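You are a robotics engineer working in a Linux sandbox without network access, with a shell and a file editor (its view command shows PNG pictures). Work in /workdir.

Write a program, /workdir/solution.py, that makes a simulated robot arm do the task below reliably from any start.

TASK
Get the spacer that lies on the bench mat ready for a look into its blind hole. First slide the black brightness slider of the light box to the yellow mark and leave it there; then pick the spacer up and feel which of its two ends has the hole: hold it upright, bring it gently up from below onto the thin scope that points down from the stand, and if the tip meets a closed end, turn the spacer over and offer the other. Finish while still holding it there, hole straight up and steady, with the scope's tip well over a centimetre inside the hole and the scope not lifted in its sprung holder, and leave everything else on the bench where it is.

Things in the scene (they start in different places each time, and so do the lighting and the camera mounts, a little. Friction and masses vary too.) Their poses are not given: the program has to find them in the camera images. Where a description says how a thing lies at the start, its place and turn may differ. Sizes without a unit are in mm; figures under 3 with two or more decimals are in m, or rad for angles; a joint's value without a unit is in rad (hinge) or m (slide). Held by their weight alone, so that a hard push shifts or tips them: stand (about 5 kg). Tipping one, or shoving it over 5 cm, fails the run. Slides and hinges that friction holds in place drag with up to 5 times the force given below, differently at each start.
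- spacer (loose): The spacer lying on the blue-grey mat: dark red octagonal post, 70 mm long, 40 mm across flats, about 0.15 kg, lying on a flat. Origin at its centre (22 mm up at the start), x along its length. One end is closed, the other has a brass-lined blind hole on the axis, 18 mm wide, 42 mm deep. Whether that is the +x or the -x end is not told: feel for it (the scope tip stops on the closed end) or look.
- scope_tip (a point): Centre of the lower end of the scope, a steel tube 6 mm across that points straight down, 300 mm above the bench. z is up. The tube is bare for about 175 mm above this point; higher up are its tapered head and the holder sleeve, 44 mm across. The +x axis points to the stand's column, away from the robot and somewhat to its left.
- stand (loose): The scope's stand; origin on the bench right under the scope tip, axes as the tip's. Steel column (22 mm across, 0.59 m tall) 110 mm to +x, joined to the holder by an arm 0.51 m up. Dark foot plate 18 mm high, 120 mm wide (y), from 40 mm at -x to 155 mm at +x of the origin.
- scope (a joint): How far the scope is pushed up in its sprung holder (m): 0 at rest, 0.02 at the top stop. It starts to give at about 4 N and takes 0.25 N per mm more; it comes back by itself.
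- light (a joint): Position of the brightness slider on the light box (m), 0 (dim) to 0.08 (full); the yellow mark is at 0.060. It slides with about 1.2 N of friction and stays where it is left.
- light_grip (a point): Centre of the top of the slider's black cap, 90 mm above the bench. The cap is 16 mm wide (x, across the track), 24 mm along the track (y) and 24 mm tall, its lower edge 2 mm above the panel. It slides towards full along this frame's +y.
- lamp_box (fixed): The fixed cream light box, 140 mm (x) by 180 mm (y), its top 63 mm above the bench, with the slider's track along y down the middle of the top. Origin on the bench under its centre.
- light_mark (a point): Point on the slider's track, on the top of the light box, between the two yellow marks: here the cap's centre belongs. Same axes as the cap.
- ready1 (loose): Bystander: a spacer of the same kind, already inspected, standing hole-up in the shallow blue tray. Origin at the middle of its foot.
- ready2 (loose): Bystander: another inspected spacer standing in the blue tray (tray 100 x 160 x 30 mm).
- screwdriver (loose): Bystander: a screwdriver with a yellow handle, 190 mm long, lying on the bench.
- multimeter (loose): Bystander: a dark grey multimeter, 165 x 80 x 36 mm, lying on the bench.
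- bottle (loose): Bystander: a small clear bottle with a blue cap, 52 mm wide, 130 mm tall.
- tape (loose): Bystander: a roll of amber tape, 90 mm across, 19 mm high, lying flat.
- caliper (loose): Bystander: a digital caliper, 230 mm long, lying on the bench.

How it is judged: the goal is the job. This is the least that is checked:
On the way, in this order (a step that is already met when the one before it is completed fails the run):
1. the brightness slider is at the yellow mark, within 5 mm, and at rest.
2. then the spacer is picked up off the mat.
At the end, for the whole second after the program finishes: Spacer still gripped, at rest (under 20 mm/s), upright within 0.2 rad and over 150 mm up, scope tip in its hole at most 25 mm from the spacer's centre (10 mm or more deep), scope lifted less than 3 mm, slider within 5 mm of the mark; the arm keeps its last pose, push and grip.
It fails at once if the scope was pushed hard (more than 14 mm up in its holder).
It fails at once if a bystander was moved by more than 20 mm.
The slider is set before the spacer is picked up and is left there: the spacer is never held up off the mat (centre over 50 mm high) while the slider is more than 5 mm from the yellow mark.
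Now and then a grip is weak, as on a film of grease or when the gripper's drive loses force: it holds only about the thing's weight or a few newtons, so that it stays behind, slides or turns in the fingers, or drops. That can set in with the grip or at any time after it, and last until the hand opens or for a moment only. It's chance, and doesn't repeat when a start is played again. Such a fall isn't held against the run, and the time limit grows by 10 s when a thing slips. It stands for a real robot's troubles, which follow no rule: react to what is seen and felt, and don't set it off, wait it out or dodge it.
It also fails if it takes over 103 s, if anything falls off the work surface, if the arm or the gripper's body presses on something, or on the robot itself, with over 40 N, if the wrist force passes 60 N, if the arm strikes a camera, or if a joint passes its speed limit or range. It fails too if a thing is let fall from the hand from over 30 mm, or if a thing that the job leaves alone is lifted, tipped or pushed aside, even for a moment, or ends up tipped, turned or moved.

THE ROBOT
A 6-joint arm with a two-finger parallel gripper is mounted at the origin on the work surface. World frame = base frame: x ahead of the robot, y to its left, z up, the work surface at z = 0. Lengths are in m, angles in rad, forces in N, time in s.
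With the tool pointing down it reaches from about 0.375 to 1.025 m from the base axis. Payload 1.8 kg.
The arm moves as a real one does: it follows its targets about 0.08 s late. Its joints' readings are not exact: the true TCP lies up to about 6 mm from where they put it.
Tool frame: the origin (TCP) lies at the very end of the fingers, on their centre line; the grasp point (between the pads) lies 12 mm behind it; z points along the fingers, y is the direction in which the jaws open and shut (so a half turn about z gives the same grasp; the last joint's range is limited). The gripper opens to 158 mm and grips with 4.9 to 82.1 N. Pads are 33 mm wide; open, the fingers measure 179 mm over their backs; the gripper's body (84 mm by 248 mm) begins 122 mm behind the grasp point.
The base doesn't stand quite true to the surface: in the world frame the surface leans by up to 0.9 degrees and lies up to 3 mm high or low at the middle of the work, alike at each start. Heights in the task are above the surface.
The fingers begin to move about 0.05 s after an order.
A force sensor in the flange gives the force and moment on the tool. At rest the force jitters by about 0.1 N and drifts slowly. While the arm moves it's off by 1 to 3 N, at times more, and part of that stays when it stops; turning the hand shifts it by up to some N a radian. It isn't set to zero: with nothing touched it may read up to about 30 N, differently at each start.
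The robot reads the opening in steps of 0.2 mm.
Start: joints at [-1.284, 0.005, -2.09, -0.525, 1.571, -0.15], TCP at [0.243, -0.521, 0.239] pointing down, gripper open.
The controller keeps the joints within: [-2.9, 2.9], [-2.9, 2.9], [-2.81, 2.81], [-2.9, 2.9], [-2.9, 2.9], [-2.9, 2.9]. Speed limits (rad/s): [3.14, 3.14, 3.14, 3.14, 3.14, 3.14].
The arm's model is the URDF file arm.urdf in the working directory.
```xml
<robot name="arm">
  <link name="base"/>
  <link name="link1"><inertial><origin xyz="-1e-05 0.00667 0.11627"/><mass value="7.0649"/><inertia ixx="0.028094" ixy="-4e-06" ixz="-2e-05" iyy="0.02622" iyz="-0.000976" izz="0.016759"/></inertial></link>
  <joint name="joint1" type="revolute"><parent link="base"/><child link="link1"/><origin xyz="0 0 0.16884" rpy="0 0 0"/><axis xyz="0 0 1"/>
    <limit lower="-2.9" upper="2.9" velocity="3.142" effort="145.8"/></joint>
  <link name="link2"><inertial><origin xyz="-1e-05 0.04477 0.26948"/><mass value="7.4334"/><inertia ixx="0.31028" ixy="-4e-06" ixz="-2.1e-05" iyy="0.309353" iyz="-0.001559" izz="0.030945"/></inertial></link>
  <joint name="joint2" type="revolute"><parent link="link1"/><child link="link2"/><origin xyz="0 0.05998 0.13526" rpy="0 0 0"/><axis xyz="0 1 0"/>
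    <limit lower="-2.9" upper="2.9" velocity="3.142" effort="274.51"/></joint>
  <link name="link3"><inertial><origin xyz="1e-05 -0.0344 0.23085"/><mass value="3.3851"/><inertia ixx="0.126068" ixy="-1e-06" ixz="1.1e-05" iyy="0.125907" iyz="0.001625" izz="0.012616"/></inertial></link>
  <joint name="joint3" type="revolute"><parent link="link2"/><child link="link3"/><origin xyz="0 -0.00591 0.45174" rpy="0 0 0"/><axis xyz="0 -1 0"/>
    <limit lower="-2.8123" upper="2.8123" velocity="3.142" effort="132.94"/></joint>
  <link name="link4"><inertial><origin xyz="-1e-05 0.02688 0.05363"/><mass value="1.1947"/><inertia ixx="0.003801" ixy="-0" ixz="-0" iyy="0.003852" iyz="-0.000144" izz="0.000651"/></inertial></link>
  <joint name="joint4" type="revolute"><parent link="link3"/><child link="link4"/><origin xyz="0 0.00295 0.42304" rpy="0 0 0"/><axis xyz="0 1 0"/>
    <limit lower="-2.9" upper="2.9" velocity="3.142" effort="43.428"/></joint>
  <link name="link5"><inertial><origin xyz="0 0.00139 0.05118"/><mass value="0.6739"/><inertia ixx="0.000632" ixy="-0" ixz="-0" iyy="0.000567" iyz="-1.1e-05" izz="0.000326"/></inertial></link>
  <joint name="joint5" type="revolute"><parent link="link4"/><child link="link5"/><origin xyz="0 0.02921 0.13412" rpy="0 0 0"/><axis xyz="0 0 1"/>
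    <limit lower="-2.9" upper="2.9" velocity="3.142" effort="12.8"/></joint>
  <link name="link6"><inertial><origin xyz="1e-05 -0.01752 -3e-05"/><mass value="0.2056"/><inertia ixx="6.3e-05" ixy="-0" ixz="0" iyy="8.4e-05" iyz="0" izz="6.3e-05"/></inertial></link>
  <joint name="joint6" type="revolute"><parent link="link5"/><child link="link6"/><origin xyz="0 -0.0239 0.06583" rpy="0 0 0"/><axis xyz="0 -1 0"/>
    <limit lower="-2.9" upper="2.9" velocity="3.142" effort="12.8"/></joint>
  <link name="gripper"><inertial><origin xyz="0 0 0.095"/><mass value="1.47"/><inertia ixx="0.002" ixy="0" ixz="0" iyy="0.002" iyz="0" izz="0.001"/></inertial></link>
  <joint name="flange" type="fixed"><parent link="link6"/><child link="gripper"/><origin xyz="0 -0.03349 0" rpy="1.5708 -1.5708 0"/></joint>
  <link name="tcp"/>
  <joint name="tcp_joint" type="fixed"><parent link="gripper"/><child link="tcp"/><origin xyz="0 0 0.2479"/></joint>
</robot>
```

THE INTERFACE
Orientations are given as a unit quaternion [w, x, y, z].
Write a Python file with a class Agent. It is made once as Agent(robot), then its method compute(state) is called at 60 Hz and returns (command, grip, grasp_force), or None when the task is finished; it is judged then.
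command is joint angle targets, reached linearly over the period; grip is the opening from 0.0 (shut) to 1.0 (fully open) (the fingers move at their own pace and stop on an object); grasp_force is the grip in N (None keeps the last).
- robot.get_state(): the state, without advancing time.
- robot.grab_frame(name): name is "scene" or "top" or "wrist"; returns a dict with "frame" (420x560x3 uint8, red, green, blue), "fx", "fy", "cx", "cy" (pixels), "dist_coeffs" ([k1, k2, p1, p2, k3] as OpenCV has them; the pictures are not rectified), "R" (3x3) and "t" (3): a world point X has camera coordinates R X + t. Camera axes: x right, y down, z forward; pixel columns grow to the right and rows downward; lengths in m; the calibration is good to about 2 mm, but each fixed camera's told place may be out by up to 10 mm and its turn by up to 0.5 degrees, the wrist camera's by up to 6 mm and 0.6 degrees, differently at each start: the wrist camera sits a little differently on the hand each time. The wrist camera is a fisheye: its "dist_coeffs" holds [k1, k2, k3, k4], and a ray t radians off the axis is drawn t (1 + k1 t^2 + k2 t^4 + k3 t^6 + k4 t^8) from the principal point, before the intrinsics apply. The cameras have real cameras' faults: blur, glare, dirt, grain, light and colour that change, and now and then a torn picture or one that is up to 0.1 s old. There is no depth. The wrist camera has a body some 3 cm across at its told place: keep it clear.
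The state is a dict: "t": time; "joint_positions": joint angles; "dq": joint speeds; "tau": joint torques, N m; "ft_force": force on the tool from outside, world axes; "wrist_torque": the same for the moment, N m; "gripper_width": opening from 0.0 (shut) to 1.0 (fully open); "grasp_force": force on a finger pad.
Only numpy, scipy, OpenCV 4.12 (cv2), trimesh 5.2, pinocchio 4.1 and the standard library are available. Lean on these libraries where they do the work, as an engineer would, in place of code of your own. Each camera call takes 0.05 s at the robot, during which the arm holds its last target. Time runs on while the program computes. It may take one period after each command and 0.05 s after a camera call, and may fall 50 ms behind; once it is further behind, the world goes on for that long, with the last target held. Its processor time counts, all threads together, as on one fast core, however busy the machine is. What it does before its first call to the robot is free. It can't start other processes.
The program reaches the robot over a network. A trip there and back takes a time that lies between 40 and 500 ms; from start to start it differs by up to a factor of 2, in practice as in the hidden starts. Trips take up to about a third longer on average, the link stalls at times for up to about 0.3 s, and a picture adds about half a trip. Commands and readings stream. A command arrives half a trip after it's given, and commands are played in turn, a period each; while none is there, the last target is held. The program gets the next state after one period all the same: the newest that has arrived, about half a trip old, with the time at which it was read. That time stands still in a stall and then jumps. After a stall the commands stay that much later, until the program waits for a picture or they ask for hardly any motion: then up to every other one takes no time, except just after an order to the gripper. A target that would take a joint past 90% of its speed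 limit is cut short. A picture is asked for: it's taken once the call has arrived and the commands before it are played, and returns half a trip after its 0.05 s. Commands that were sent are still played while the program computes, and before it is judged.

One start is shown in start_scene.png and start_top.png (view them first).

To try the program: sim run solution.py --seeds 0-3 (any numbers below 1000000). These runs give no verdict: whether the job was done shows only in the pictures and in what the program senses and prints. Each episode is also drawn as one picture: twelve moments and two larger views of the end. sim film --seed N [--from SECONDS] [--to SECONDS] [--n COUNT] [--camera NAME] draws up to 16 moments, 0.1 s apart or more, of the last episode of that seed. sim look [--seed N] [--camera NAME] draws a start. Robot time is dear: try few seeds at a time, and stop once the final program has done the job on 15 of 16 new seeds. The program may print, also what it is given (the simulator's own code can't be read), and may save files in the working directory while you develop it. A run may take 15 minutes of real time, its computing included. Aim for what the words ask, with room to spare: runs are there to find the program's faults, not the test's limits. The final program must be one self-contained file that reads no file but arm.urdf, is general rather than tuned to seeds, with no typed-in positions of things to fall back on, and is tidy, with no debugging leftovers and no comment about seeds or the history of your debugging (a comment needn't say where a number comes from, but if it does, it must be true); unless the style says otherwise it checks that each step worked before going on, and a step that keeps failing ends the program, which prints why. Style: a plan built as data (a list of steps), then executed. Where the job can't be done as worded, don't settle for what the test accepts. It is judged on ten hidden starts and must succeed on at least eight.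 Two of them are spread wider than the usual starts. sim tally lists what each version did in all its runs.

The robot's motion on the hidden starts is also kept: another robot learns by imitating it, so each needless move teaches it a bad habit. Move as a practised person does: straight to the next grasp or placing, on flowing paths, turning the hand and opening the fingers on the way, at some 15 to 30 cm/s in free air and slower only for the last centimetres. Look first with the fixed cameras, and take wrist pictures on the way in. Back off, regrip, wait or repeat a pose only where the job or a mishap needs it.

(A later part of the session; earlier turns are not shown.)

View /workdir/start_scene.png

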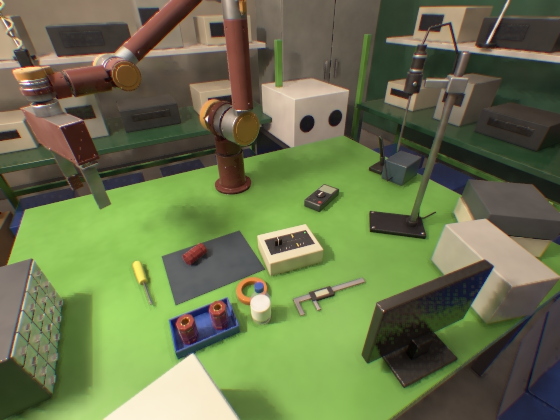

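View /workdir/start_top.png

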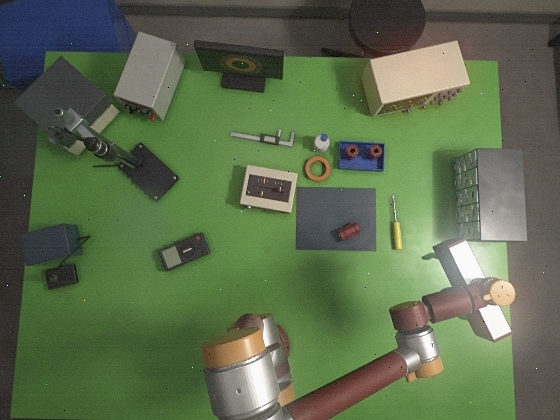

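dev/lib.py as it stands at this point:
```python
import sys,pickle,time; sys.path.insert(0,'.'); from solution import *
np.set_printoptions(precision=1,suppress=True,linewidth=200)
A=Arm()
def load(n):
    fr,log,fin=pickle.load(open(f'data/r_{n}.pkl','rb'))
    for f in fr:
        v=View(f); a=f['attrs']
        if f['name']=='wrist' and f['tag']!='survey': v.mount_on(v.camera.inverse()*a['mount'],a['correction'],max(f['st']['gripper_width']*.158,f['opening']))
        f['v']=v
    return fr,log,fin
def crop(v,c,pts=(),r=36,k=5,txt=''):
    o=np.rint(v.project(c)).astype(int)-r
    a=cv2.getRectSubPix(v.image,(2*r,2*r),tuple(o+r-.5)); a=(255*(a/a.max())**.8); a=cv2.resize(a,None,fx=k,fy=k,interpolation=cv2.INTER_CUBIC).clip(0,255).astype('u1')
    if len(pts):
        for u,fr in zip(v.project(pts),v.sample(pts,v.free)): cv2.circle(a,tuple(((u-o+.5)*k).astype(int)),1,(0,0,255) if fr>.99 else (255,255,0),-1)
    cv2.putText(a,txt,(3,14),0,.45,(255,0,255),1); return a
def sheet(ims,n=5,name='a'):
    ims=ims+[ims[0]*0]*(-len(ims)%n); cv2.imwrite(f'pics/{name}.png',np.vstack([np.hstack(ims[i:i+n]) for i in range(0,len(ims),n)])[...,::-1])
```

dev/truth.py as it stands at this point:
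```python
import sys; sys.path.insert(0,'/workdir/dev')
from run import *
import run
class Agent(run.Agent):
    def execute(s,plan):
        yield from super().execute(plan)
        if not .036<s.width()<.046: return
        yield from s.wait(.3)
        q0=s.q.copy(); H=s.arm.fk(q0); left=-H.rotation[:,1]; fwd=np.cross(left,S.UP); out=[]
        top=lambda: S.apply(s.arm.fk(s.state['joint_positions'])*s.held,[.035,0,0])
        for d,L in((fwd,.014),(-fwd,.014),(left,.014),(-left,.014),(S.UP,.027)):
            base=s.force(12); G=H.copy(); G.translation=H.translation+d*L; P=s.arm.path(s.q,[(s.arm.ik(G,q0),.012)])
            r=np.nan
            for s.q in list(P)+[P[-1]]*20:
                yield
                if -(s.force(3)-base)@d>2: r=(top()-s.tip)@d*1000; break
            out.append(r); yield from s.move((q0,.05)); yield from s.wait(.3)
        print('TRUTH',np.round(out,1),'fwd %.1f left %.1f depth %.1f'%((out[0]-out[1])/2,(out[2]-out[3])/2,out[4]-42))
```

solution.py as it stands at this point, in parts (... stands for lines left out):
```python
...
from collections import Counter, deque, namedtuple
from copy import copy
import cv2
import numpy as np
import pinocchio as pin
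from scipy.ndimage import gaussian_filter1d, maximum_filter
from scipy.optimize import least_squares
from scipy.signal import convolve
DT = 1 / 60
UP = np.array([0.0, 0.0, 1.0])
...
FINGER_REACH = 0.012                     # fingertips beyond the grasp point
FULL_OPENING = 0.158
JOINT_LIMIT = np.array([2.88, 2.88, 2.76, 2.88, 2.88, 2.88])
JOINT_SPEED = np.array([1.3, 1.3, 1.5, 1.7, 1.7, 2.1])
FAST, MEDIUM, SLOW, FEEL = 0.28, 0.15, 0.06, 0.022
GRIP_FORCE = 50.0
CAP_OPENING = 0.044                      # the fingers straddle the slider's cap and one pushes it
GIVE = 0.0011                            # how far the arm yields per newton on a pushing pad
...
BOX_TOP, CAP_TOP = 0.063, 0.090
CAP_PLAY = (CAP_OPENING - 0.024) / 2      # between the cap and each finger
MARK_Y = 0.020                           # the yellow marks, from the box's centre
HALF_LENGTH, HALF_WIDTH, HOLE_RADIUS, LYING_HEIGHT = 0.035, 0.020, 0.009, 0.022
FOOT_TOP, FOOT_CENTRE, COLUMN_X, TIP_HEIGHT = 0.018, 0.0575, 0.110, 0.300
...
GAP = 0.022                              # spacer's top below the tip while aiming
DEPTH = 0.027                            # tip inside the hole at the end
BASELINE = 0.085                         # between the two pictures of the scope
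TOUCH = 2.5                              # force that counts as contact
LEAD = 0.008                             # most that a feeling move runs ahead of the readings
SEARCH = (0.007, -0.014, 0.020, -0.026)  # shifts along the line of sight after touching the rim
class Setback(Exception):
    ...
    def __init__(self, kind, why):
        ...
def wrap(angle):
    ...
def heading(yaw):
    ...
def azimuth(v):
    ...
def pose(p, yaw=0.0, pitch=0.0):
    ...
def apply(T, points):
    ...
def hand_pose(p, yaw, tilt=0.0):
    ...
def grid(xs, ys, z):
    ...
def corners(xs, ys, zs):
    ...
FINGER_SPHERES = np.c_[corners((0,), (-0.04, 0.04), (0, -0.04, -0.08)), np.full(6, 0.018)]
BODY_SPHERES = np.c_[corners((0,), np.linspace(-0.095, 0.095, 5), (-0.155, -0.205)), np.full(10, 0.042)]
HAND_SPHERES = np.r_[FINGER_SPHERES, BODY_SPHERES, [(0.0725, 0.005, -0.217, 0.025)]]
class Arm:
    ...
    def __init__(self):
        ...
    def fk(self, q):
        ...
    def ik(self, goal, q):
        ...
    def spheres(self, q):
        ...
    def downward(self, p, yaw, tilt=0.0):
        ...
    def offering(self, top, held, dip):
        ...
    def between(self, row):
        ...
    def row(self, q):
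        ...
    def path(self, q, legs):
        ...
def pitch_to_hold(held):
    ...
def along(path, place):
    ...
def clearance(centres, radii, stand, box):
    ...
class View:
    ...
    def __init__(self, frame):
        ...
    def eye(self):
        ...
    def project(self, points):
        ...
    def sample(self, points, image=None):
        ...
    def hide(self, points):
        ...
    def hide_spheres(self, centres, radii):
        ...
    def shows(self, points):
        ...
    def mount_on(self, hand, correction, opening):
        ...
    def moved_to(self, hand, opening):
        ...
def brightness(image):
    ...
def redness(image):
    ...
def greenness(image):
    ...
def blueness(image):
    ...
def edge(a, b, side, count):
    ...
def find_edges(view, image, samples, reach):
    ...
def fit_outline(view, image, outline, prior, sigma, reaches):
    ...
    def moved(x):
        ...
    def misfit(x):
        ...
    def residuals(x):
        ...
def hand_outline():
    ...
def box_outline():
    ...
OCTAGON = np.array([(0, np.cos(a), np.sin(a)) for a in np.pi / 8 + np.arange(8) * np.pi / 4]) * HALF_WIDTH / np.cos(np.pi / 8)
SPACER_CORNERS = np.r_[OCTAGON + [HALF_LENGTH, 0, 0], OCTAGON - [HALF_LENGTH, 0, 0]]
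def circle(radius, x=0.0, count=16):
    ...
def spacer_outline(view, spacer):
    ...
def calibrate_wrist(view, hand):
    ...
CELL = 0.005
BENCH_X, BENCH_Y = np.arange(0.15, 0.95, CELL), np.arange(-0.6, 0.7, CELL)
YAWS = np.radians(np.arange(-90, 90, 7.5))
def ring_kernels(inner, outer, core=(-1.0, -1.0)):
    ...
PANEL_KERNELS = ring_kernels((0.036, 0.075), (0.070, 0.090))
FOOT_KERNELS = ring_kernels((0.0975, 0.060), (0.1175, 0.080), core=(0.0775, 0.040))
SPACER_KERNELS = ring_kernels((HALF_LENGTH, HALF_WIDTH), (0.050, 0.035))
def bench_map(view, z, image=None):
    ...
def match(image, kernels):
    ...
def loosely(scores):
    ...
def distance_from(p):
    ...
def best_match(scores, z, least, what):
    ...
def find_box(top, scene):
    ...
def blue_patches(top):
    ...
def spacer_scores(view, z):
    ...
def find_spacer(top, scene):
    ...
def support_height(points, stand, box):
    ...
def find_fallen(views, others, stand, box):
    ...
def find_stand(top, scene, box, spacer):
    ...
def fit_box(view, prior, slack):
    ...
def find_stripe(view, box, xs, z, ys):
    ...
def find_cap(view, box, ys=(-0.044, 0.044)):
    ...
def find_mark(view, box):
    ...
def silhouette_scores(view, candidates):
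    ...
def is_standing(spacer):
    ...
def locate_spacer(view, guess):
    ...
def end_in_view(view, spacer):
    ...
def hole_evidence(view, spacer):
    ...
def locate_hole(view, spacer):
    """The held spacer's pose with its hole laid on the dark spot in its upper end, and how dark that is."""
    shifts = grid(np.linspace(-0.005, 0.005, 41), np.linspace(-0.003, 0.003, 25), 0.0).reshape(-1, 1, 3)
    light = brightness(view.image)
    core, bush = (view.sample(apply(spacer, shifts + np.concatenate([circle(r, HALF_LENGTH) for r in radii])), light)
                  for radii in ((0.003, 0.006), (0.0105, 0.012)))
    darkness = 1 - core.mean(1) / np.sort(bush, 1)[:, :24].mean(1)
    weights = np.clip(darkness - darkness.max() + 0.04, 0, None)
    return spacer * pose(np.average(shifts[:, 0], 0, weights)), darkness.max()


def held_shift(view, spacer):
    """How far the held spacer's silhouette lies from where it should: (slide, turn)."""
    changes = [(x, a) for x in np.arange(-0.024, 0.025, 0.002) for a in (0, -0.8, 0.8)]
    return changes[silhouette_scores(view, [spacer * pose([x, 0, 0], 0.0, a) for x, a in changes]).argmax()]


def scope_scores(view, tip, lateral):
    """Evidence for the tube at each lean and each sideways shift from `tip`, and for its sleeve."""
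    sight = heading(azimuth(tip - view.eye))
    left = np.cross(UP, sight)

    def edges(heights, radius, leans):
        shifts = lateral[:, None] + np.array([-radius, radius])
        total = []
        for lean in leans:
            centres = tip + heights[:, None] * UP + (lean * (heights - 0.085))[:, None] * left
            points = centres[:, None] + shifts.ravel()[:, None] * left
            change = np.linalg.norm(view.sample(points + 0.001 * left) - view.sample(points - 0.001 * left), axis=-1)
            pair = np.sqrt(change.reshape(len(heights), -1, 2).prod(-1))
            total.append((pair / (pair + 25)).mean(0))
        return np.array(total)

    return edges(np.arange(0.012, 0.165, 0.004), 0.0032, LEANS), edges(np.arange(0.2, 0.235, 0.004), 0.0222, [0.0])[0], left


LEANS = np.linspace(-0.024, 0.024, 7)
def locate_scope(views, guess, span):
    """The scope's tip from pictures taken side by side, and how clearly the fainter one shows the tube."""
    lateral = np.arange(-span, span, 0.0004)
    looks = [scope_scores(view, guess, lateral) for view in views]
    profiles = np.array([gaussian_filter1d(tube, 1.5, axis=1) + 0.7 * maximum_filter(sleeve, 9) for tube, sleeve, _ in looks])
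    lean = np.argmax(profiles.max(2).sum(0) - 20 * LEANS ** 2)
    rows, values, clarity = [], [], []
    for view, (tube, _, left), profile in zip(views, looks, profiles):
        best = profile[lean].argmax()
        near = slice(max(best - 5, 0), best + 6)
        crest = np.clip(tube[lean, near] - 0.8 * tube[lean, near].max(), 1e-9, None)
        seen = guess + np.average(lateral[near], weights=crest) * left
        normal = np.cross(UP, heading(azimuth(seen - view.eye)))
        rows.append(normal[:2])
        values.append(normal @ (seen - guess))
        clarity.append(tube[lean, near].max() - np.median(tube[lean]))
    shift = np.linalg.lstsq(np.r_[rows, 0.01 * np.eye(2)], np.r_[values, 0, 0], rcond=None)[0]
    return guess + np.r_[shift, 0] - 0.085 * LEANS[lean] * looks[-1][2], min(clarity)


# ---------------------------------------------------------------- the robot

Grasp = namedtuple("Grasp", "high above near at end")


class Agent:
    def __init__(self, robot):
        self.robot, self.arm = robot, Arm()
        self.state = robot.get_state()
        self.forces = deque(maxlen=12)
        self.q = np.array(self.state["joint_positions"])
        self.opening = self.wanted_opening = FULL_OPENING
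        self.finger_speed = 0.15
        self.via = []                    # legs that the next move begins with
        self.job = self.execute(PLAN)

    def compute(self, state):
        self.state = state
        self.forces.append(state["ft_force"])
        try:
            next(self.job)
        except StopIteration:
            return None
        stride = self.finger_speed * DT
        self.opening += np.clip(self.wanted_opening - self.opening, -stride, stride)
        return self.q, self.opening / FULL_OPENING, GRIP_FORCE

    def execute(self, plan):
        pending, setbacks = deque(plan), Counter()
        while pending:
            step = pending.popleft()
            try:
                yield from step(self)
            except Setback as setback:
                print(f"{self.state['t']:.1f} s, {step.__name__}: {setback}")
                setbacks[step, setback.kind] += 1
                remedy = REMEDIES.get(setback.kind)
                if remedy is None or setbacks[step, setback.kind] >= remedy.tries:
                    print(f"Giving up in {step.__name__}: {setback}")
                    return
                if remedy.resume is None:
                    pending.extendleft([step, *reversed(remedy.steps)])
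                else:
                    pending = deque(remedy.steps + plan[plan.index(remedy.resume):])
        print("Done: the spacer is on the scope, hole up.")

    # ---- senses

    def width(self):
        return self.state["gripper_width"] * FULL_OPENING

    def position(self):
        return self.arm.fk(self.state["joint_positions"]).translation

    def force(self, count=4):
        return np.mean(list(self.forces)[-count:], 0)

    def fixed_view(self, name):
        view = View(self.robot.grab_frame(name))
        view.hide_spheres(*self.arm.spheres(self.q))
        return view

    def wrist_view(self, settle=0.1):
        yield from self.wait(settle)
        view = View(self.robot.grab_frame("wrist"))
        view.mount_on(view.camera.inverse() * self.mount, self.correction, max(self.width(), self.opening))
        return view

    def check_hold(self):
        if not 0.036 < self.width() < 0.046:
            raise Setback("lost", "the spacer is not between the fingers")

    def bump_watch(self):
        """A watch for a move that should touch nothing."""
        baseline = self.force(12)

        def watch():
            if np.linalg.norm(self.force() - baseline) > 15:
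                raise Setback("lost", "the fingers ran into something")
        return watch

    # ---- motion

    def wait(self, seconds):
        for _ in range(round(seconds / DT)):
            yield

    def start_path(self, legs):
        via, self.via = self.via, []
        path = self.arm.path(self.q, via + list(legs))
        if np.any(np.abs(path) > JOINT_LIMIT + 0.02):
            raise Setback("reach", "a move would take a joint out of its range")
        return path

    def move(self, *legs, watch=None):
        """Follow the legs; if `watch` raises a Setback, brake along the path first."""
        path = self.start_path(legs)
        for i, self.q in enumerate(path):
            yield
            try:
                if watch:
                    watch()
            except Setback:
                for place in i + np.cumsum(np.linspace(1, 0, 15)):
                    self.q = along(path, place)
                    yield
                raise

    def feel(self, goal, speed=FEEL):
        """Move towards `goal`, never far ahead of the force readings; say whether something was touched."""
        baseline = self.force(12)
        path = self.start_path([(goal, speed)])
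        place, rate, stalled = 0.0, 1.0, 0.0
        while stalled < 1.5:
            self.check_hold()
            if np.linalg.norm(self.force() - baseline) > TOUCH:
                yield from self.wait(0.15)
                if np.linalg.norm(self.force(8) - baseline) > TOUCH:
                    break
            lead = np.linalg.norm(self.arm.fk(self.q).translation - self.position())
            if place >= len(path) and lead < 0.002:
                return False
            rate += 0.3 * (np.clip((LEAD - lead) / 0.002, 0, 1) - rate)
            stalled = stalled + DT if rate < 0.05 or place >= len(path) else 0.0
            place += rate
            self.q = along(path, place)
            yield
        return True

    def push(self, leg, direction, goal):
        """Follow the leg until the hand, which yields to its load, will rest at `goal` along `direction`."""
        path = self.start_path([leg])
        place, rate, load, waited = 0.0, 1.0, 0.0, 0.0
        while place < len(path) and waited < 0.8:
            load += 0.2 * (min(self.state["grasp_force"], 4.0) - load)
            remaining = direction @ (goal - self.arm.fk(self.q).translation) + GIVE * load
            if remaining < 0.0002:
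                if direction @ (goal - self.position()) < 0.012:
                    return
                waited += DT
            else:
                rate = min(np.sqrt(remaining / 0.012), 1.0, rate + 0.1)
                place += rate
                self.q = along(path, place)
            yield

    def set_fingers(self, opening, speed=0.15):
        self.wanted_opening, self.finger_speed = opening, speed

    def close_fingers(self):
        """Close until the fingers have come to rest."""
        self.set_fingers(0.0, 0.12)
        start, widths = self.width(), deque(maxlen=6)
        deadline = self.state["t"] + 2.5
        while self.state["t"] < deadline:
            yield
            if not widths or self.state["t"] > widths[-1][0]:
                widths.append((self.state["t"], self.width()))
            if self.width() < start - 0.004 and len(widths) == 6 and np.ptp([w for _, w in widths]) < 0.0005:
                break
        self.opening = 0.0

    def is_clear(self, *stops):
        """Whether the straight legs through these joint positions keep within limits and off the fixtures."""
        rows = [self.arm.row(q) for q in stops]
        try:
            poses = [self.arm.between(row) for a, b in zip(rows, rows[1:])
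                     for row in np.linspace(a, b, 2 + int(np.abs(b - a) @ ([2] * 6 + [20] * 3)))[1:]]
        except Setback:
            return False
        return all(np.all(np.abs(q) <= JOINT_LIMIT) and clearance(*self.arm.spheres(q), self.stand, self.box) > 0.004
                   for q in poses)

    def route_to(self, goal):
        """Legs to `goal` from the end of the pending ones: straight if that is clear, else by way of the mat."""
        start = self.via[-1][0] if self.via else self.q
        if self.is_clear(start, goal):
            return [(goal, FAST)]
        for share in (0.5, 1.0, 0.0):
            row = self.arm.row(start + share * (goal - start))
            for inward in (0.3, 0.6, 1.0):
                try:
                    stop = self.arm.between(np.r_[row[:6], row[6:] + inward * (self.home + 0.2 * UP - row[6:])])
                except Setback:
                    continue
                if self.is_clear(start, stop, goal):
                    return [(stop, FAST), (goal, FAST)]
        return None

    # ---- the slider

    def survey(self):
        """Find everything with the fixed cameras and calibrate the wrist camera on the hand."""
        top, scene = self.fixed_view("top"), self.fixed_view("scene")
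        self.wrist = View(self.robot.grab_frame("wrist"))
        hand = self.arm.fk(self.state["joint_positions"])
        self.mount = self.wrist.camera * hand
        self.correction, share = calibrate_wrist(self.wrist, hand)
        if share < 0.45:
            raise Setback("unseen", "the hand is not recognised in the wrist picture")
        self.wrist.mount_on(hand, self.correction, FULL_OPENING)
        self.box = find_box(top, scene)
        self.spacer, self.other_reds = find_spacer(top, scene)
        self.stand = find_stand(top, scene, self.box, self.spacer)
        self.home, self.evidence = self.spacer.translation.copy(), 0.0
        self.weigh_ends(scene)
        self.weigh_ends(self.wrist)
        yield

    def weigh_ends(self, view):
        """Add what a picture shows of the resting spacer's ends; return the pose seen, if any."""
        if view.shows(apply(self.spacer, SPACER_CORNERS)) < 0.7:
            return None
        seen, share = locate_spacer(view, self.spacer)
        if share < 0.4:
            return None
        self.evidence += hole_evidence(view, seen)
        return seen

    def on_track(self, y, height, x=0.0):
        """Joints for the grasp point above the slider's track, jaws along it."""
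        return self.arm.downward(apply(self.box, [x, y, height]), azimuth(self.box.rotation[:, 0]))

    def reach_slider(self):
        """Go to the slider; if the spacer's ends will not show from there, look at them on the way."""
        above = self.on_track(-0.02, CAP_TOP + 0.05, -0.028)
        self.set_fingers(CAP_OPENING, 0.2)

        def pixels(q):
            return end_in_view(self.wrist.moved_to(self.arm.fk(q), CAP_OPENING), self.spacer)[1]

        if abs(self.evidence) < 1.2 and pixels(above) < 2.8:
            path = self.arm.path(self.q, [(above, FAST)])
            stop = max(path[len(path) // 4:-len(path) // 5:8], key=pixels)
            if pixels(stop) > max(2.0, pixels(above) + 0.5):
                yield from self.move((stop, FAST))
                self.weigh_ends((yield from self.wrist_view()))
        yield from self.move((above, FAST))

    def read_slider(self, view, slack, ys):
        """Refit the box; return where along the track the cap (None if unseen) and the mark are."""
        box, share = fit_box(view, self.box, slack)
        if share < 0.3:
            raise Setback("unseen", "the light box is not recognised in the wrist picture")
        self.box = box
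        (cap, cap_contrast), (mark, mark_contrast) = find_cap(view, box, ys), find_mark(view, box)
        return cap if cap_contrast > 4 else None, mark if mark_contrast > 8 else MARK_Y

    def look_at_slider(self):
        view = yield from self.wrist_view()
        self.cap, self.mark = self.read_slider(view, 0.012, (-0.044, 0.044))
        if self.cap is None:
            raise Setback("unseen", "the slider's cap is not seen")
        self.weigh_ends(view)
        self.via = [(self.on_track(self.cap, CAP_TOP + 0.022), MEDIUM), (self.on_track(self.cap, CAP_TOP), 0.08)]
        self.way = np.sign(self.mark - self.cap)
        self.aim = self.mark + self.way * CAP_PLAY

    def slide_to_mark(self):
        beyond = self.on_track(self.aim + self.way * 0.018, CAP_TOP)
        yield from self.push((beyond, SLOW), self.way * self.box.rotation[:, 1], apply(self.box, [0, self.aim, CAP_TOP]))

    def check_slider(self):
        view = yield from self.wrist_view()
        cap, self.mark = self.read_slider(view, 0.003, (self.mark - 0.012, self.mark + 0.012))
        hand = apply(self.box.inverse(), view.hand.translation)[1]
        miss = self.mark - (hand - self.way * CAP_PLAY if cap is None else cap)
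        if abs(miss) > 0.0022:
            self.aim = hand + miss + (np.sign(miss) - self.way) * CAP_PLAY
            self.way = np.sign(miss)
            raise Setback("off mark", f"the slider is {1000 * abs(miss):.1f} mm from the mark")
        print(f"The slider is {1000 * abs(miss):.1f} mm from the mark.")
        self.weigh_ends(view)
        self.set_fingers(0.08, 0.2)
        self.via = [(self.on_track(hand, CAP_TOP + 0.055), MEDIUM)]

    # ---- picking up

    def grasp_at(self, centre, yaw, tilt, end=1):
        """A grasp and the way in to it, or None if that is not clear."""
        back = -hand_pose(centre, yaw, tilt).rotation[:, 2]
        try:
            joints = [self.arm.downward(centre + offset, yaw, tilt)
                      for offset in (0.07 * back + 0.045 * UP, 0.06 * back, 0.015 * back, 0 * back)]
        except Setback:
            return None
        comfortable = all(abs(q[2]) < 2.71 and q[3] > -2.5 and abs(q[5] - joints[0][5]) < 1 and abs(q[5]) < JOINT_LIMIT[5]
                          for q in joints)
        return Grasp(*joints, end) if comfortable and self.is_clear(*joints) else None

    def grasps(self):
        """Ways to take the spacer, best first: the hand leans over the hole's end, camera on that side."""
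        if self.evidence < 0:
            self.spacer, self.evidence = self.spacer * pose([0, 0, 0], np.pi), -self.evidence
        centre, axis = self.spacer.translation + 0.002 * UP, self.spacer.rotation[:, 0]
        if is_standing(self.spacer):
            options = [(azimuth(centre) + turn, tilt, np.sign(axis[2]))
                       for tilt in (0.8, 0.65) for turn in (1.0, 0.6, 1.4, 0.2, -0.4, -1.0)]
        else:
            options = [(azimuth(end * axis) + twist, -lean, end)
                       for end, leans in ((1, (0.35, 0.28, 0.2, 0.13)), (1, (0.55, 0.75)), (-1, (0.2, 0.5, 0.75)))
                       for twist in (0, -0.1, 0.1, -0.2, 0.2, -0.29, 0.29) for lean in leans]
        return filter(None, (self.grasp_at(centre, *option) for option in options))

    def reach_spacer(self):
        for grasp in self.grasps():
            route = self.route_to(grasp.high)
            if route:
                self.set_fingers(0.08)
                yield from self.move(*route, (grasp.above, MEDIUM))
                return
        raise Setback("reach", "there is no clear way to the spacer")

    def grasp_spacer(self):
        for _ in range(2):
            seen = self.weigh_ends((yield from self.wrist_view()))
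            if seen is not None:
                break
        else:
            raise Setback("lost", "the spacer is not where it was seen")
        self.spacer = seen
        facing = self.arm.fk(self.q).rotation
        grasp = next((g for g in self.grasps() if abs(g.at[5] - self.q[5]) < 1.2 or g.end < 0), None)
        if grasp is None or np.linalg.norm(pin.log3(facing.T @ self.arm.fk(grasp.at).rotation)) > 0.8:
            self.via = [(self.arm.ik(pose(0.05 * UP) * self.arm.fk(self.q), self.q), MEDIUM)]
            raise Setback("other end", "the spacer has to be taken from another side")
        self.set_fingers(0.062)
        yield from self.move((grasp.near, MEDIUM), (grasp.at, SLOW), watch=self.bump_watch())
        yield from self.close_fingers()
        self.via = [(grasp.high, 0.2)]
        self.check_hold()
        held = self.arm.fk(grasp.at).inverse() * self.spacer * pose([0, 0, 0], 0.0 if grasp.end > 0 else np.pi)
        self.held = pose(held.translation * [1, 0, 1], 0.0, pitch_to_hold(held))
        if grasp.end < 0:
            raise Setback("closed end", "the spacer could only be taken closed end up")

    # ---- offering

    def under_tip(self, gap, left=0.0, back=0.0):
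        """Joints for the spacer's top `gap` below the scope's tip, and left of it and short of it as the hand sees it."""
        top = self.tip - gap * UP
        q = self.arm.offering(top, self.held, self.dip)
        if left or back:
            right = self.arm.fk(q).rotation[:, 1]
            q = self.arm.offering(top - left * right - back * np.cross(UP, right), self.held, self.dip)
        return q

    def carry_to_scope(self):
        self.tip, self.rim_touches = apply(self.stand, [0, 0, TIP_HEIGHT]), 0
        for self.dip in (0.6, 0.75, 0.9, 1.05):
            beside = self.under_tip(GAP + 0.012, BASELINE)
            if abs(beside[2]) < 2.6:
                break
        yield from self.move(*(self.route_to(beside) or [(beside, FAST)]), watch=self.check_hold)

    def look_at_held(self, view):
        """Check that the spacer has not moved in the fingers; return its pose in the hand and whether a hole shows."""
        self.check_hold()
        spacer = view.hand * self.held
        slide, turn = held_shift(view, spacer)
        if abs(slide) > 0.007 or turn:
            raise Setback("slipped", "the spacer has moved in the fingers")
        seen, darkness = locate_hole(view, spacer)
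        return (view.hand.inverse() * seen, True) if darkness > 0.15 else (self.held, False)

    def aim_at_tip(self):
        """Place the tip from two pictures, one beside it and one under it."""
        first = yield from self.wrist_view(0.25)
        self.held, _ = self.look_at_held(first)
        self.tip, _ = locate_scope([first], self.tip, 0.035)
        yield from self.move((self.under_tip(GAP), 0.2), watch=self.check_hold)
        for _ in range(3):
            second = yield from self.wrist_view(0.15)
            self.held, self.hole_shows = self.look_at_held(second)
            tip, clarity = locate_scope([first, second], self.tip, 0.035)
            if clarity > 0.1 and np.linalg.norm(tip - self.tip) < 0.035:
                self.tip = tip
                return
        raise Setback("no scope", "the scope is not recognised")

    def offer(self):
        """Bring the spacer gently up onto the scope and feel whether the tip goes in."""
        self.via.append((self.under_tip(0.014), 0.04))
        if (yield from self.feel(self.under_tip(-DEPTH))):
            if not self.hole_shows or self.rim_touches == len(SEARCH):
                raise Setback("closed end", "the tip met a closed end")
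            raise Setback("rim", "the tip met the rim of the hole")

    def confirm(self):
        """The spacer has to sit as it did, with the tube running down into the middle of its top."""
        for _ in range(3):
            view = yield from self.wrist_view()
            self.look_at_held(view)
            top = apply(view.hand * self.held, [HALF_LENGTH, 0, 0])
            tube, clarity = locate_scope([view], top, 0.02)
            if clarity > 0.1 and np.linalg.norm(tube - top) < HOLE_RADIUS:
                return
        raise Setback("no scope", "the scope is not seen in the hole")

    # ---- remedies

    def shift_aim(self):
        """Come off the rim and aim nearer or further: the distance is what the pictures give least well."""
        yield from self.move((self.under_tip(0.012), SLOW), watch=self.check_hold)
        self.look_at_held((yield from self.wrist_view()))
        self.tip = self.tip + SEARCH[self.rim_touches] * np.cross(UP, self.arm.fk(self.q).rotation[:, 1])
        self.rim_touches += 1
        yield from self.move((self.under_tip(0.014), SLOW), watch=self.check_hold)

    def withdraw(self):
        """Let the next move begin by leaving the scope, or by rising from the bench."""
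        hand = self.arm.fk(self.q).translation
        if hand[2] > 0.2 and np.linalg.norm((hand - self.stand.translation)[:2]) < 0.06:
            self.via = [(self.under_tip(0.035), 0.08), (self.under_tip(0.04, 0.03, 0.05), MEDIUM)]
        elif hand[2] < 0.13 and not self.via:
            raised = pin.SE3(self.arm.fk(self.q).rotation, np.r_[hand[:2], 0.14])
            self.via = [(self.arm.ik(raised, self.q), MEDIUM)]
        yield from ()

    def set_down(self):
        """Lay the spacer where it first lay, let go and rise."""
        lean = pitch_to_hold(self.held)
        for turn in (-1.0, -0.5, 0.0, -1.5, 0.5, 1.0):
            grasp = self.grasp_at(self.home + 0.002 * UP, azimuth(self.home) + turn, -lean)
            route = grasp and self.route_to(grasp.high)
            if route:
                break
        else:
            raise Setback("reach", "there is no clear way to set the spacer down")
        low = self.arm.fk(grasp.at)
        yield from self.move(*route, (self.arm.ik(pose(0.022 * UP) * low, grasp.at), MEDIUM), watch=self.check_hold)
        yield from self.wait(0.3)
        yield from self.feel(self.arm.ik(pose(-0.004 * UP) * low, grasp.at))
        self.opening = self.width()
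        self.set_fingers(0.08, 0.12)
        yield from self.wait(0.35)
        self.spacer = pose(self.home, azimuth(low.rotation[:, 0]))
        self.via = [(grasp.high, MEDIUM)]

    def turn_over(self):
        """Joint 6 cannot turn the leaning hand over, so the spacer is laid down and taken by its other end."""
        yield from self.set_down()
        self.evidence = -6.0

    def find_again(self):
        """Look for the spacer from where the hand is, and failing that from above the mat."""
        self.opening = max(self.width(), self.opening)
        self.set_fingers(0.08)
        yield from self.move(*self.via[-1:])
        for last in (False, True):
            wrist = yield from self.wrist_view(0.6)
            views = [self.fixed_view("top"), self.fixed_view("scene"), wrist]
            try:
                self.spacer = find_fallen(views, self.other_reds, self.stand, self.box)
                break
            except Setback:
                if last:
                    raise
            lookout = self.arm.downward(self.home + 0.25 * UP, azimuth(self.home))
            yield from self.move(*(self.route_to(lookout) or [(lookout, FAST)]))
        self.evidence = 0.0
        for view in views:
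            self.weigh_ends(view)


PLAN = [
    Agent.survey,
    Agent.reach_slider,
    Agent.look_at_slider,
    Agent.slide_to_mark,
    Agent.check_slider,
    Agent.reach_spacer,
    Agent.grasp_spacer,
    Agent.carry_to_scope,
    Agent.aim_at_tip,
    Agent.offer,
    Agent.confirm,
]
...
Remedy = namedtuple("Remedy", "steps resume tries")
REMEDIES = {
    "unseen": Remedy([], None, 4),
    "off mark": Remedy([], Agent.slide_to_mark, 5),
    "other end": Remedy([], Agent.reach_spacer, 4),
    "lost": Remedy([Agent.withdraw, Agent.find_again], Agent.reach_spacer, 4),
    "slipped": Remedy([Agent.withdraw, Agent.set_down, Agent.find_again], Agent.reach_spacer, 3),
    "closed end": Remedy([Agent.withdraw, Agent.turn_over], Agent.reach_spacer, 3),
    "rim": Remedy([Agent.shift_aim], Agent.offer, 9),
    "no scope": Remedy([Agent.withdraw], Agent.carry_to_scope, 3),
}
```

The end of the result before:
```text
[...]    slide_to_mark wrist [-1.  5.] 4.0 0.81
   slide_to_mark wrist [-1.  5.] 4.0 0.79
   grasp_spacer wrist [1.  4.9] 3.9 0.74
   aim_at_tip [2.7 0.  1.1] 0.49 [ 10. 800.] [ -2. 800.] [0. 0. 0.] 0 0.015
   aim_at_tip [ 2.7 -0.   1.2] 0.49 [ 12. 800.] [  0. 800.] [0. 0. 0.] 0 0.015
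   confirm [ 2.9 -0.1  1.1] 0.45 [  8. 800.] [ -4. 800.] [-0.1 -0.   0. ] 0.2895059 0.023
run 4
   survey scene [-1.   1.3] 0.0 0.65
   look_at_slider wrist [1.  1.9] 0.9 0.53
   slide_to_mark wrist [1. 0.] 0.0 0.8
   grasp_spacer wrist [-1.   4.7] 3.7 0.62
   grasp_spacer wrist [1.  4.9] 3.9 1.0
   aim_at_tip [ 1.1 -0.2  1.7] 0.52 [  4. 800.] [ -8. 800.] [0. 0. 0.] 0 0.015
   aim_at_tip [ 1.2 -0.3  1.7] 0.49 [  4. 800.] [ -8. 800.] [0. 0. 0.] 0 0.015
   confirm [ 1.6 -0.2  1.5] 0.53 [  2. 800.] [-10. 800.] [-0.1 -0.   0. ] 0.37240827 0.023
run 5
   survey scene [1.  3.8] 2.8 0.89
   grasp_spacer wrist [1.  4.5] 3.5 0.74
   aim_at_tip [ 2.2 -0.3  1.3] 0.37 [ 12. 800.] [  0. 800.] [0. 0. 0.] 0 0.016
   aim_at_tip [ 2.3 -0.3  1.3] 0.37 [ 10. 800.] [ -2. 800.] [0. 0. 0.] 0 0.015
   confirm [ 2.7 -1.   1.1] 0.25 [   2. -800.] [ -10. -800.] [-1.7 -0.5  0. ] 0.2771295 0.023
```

```bash
cd /workdir; cat > dev/ed.py <<'E'
class Ed:
    def __init__(e): e.s=open('solution.py').read()
    def rep(e,a,b):
        assert e.s.count(a)==1,(e.s.count(a),a); e.s=e.s.replace(a,b)
    def between(e,a,b,new):
        i=e.s.index(a); j=e.s.index(b,i) if b else len(e.s); e.s=e.s[:i]+new+e.s[j:]
    def save(e): open('solution.py','w').write(e.s)
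E
cat > dev/p3.py <<'E'
from ed import Ed
e=Ed()
e.rep("np.linspace(-0.005, 0.005, 41), np.linspace(-0.003, 0.003, 25)","np.linspace(-0.016, 0.008, 61), np.linspace(-0.003, 0.003, 19)")
e.between("def held_shift","def scope_scores",'''def held_turn(view, spacer):
    """How far the held spacer has turned about the jaws' axis, from how open its upper end looks."""
    rim = np.concatenate([np.linspace(a, b, 5)[1:-1] for a, b in zip(OCTAGON, np.roll(OCTAGON, 1, 0))])
    rim = rim[np.abs(rim[:, 2]) > 0.012]
    turns, contrast = np.linspace(-0.4, 0.4, 33), []
    for turn in turns:
        face = apply(spacer * pose([HALF_LENGTH, 0, 0], 0.0, turn), rim)
        step = 0.0012 * spacer.rotation[:, 0]
        contrast.append(np.linalg.norm(view.sample(face + step) - view.sample(face - step), axis=1))
    near = rim[:, 2] < 0
    contrast = np.array(contrast)
    return turns[np.argmax(np.sqrt(contrast[:, near].mean(1) * contrast[:, ~near].mean(1)))]


''')
e.between("        spacer = view.hand * self.held\n        slide","    def aim_at_tip",'''        seen, darkness = locate_hole(view, view.hand * self.held)
        if darkness < 0.15:
            if self.hole_shows:
                raise Setback("slipped", "the hole has moved out of its place in the fingers")
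            return self.held, False
        held = view.hand.inverse() * seen
        slide = np.linalg.norm(held.translation - self.held.translation)
        if slide > (0.003 if self.hole_shows else 0.007) or abs(held_turn(view, seen)) > 0.16:
            raise Setback("slipped", "the spacer has moved in the fingers")
        return held, True

''')
e.rep("self.held, _ = self.look_at_held(first)","self.held, self.hole_shows = self.look_at_held(first)")
e.rep("self.tip, self.rim_touches = apply(self.stand, [0, 0, TIP_HEIGHT]), 0","self.tip, self.rim_touches, self.hole_shows = apply(self.stand, [0, 0, TIP_HEIGHT]), 0, False")
e.rep("            self.look_at_held(view)\n            top","            _, hole_shows = self.look_at_held(view)\n            top")
e.rep("if clarity > 0.1 and np.linalg.norm(tube - top) < HOLE_RADIUS:","if hole_shows and clarity > 0.1 and np.linalg.norm(tube - top) < HOLE_RADIUS:")
e.rep('raise Setback("no scope", "the scope is not seen in the hole")','raise Setback("no scope" if hole_shows else "slipped", "the scope is not seen in the hole")')
e.rep("self.evidence = -6.0","self.evidence = -3.0")
e.save()
E
python3 dev/p3.py
cat > dev/t11.py <<'E'
from lib import *
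for n in sys.argv[1:]:
    fr,log,fin=load(n); S=fin['spacer']; print('run',n)
    for f in fr:
        v=f['v']
        if f['tag'] in('aim_at_tip','confirm','shift_aim'):
            P=v.hand*f['attrs']['held']; t0=time.time(); T,d=locate_hole(v,P); top=apply(T,[.035,0,0])
            o=locate_scope([v],top,.02) if f['tag']=='confirm' else (top,0)
            print('  ',f['tag'],(v.hand.inverse()*T).translation*1000,round(d,2),'turn',[round(float(held_turn(v,T*pose([.035,0,0],0,a)*pose([-.035,0,0]))),2) for a in(0,.25,-.25)],(o[0]-top)*1000,round(o[1],2),'away',round(locate_hole(v,P*pose([.03,0,0]))[1],2),round(time.time()-t0,3))
E
python3 dev/t11.py 0 1 2 3 4 5
```

```text
run 0
   aim_at_tip [ 0.6 -0.   1.9] 0.39 turn [-0.4, -0.3, -0.18] [0. 0. 0.] 0 away 0.13 0.03
   aim_at_tip [ 0.5 -0.   1.9] 0.41 turn [-0.4, -0.3, -0.18] [0. 0. 0.] 0 away 0.05 0.024
   confirm [0.7 0.1 2.3] 0.41 turn [-0.4, -0.3, -0.15] [-0.2  0.   0. ] 0.34 away -0.0 0.036
run 1
   aim_at_tip [ 1.9 -1.   1.4] 0.55 turn [-0.38, -0.2, -0.12] [0. 0. 0.] 0 away 0.14 0.024
   aim_at_tip [ 1.9 -1.1  1.4] 0.55 turn [-0.4, -0.23, -0.12] [0. 0. 0.] 0 away 0.15 0.021
   confirm [ 1.8 -1.1  2.8] 0.45 turn [-0.38, -0.18, -0.12] [0.7 0.2 0. ] 0.26 away -0.03 0.028
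run 2
   aim_at_tip [0.5 0.1 1.9] 0.6 turn [-0.38, -0.28, -0.15] [0. 0. 0.] 0 away 0.29 0.023
   aim_at_tip [ 0.6 -0.   1.9] 0.53 turn [-0.03, -0.28, 0.22] [0. 0. 0.] 0 away 0.01 0.022
   confirm [ 0.9 -0.   1.8] 0.46 turn [-0.1, -0.33, 0.15] [ 1.  -0.1  0. ] 0.33 away 0.06 0.032
run 3
   aim_at_tip [2.7 0.  1.1] 0.49 turn [-0.38, -0.23, -0.12] [0. 0. 0.] 0 away 0.13 0.024
   aim_at_tip [ 2.7 -0.   1.2] 0.49 turn [-0.38, -0.23, -0.12] [0. 0. 0.] 0 away 0.06 0.022
   confirm [ 2.9 -0.1  1.1] 0.45 turn [-0.38, -0.2, -0.12] [-0.1 -0.   0. ] 0.29 away 0.04 0.031
run 4
   aim_at_tip [ 1.1 -0.2  1.7] 0.52 turn [0.08, -0.18, 0.33] [0. 0. 0.] 0 away 0.33 0.021
   aim_at_tip [ 1.2 -0.3  1.7] 0.49 turn [0.1, -0.15, 0.35] [0. 0. 0.] 0 away 0.08 0.021
   confirm [ 1.6 -0.2  1.5] 0.53 turn [0.05, -0.2, 0.33] [-0.1 -0.   0. ] 0.37 away 0.01 0.029
run 5
   aim_at_tip [ 2.2 -0.3  1.3] 0.37 turn [-0.38, -0.23, -0.12] [0. 0. 0.] 0 away -0.02 0.022
   aim_at_tip [ 2.3 -0.3  1.3] 0.37 turn [-0.38, -0.23, -0.1] [0. 0. 0.] 0 away 0.08 0.022
   confirm [ 2.7 -1.   1.2] 0.25 turn [-0.38, -0.12, -0.12] [-1.7 -0.5  0. ] 0.28 away -0.08 0.035
```

```bash
cd /workdir; cat > dev/p4.py <<'E'
from ed import Ed
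e=Ed()
e.between("    rim = np.concatenate([np.linspace(a, b, 5)","def scope_scores",'''    rim = np.concatenate([np.linspace(a, b, 7)[1:-1] for a, b in zip(OCTAGON, np.roll(OCTAGON, 1, 0))])
    near_rim = rim[rim[:, 2] < -0.01]
    turns = np.linspace(-0.3, 0.4, 29)
    points = np.array([apply(spacer * pose([HALF_LENGTH, 0, 0], 0.0, turn), near_rim) for turn in turns])
    step, light = 0.0012 * spacer.rotation[:, 0], np.log(brightness(view.image) + 10)
    drop = view.sample(points + step, light) - view.sample(points - step, light)
    return turns[np.argmax(np.sort(drop, 1)[:, :10].mean(1))]


''')
e.between("    light = brightness(view.image)\n    core","    weights = np.clip(darkness",'''    core, bush = (view.sample(apply(spacer, shifts + np.concatenate([circle(r, HALF_LENGTH) for r in radii])))
                  for radii in ((0.003, 0.006), (0.0105, 0.012)))
    darkness = 1 - brightness(core).mean(1) / np.sort(brightness(bush), 1)[:, :24].mean(1)
    darkness *= bush[..., 0].mean(1) > bush[..., 1].mean(1)
''')
e.save()
E
python3 dev/p4.py; python3 dev/t11.py 0 1 2 3 4 5
```

```text
run 0
   aim_at_tip [ 0.6 -0.   1.9] 0.39 turn [0.07, -0.17, 0.33] [0. 0. 0.] 0 away 0.0 0.031
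   aim_at_tip [ 0.5 -0.   1.9] 0.41 turn [0.05, -0.2, 0.3] [0. 0. 0.] 0 away -0.0 0.025
   confirm [0.7 0.1 2.3] 0.41 turn [0.07, -0.17, 0.33] [-0.2  0.   0. ] 0.34 away -0.0 0.034
run 1
   aim_at_tip [ 1.9 -1.   1.4] 0.55 turn [0.02, -0.22, 0.3] [0. 0. 0.] 0 away -0.0 0.024
   aim_at_tip [ 1.9 -1.1  1.4] 0.55 turn [0.05, -0.2, 0.3] [0. 0. 0.] 0 away -0.0 0.025
   confirm [ 1.8 -1.1  2.8] 0.45 turn [0.07, -0.2, 0.33] [0.7 0.2 0. ] 0.26 away -0.0 0.031
run 2
   aim_at_tip [0.5 0.1 1.9] 0.6 turn [0.07, -0.17, 0.33] [0. 0. 0.] 0 away 0.0 0.024
   aim_at_tip [ 0.6 -0.   1.9] 0.53 turn [0.07, -0.17, 0.33] [0. 0. 0.] 0 away -0.0 0.024
   confirm [ 0.9 -0.   1.8] 0.46 turn [0.1, -0.15, 0.35] [ 1.  -0.1  0. ] 0.33 away -0.0 0.032
run 3
   aim_at_tip [2.7 0.  1.1] 0.49 turn [0.02, -0.22, 0.27] [0. 0. 0.] 0 away -0.0 0.025
   aim_at_tip [ 2.7 -0.   1.2] 0.49 turn [0.02, -0.22, 0.27] [0. 0. 0.] 0 away -0.0 0.024
   confirm [ 2.9 -0.1  1.1] 0.45 turn [0.02, -0.22, 0.27] [-0.1 -0.   0. ] 0.29 away -0.0 0.031
run 4
   aim_at_tip [ 1.1 -0.2  1.7] 0.52 turn [0.07, -0.17, 0.33] [0. 0. 0.] 0 away 0.0 0.024
   aim_at_tip [ 1.2 -0.3  1.7] 0.49 turn [0.1, -0.17, 0.33] [0. 0. 0.] 0 away -0.0 0.024
   confirm [ 1.6 -0.2  1.5] 0.53 turn [0.1, -0.15, 0.35] [-0.1 -0.   0. ] 0.37 away 0.01 0.031
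run 5
   aim_at_tip [ 2.2 -0.3  1.3] 0.37 turn [0.05, -0.2, 0.3] [0. 0. 0.] 0 away -0.0 0.024
   aim_at_tip [ 2.3 -0.3  1.3] 0.37 turn [0.07, -0.15, 0.33] [0. 0. 0.] 0 away 0.01 0.024
   confirm [ 2.7 -1.   1.2] 0.25 turn [0.1, -0.12, 0.35] [-1.7 -0.5  0. ] 0.28 away -0.0 0.032
```

```bash
cd /workdir; python3 - <<'E'
import sys; sys.path.insert(0,'dev')
from ed import Ed
e=Ed()
e.rep("    return turns[np.argmax(np.sort(drop, 1)[:, :10].mean(1))]","    return turns[np.argmax(np.sort(drop, 1)[:, :10].mean(1))] - 0.06      # the bright end looks a little too open")
e.rep("abs(held_turn(view, seen)) > 0.16","abs(held_turn(view, seen)) > 0.14")
e.save()
E
sim run dev/truth.py --seeds 6-11
```

```text
seed 6: ran (104.07 s, 0.79 s of it while the program computed)
  peaks (forces smoothed over 0.04 s; joint_speed as a share of its limit): {'wrist_N': 23.92, 'joint_speed': 0.67}
  printed:
    The slider is 1.5 mm from the mark.
    19.1 s, offer: the tip met a closed end
    30.4 s, grasp_spacer: the spacer could only be taken closed end up
    48.9 s, offer: the tip met a closed end
    60.3 s, grasp_spacer: the spacer could only be taken closed end up
    73.9 s, aim_at_tip: the spacer has moved in the fingers
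    86.7 s, grasp_spacer: the spacer could only be taken closed end up
    Giving up in grasp_spacer: the spacer could only be taken closed end up
    TRUTH [   nan    nan   92.1    nan -278.2] fwd nan left nan depth -320.2
    saved r_11
seed 7: ran (87.68 s, 1.19 s of it while the program computed)
  peaks (forces smoothed over 0.04 s; joint_speed as a share of its limit): {'wrist_N': 22.81, 'joint_speed': 0.51}
  printed:
    The slider is 1.5 mm from the mark.
    15.7 s, aim_at_tip: the spacer has moved in the fingers
    35.2 s, offer: the tip met the rim of the hole
    36.4 s, shift_aim: the hole has moved out of its place in the fingers
    52.9 s, aim_at_tip: the spacer has moved in the fingers
    69.3 s, aim_at_tip: the spacer has moved in the fingers
    Giving up in aim_at_tip: the spacer has moved in the fingers
    TRUTH [nan nan nan nan nan] fwd nan left nan depth nan
    saved r_10
seed 8: stopped at 9.77 s: the program stopped with an error, or used up its computing time (9.77 s, 0.42 s of it while the program computed)
  peaks (forces smoothed over 0.04 s; joint_speed as a share of its limit): {'wrist_N': 7.94, 'joint_speed': 0.19}
  printed:
    Traceback (most recent call last):
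      File "/workdir/dev/run.py", line 21, in compute
        try: o=super().compute(st)
               ~~~~~~~~~~~~~~~^^^^
      File "/workdir/solution.py", line 672, in compute
        next(self.job)
        ~~~~^^^^^^^^^^
      File "/workdir/dev/truth.py", line 16, in execute
        if -(s.force(3)-base)@d>2: r=(top()-s.tip)@d*1000; break
                                      ~~~^^
      File "/workdir/dev/truth.py", line 10, in <lambda>
        top=lambda: S.apply(s.arm.fk(s.state['joint_positions'])*s.held,[.035,0,0])
                                                                 ^^^^^^
    AttributeError: 'Agent' object has no attribute 'held'
    6.8 s, check_slider: the slider is 2.3 mm from the mark
    7.2 s, check_slider: the slider is 2.4 mm from the mark
    7.7 s, check_slider: the slider is 2.3 mm from the mark
    8.1 s, check_slider: the slider is 2.3 mm from the mark
    8.6 s, check_slider: the slider is 2.3 mm from the mark
    Giving up in check_slider: the slider is 2.3 mm from the mark
    saved r_6
seed 9: ran (31.9 s, 0.39 s of it while the program computed)
  peaks (forces smoothed over 0.04 s; joint_speed as a share of its limit): {'wrist_N': 8.89, 'joint_speed': 0.41}
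  printed:
    The slider is 0.8 mm from the mark.
    Done: the spacer is on the scope, hole up.
    TRUTH [ 7.7  3.   6.7  4.2 41.8] fwd 2.4 left 1.2 depth -0.2
    saved r_7
seed 10: ran (56.02 s, 0.69 s of it while the program computed)
  peaks (forces smoothed over 0.04 s; joint_speed as a share of its limit): {'wrist_N': 23.2, 'joint_speed': 0.6}
  printed:
    6.6 s, check_slider: the slider is 2.5 mm from the mark
    8.0 s, check_slider: the slider is 2.3 mm from the mark
    The slider is 0.9 mm from the mark.
    21.9 s, confirm: the scope is not seen in the hole
    Done: the spacer is on the scope, hole up.
    TRUTH [ 3.9  4.8  6.3  2.9 42.2] fwd -0.5 left 1.7 depth 0.2
    saved r_8
seed 11: ran (41.52 s, 0.91 s of it while the program computed)
  peaks (forces smoothed over 0.04 s; joint_speed as a share of its limit): {'wrist_N': 7.65, 'joint_speed': 0.41}
  printed:
    The slider is 0.6 mm from the mark.
    9.6 s, grasp_spacer: the spacer is not where it was seen
    16.0 s, carry_to_scope: the spacer is not between the fingers
    Done: the spacer is on the scope, hole up.
    TRUTH [ 2.9  6.6  5.5  4.3 41.8] fwd -1.8 left 0.6 depth -0.2
    saved r_9
seed 6 drawn, picture: /workdir/pics/film_26_6.png
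seed 7 drawn, picture: /workdir/pics/film_26_7.png
seed 8 drawn, picture: /workdir/pics/film_26_8.png
seed 9 drawn, picture: /workdir/pics/film_26_9.png
seed 10 drawn, picture: /workdir/pics/film_26_10.png
seed 11 drawn, picture: /workdir/pics/film_26_11.png
6 run
```

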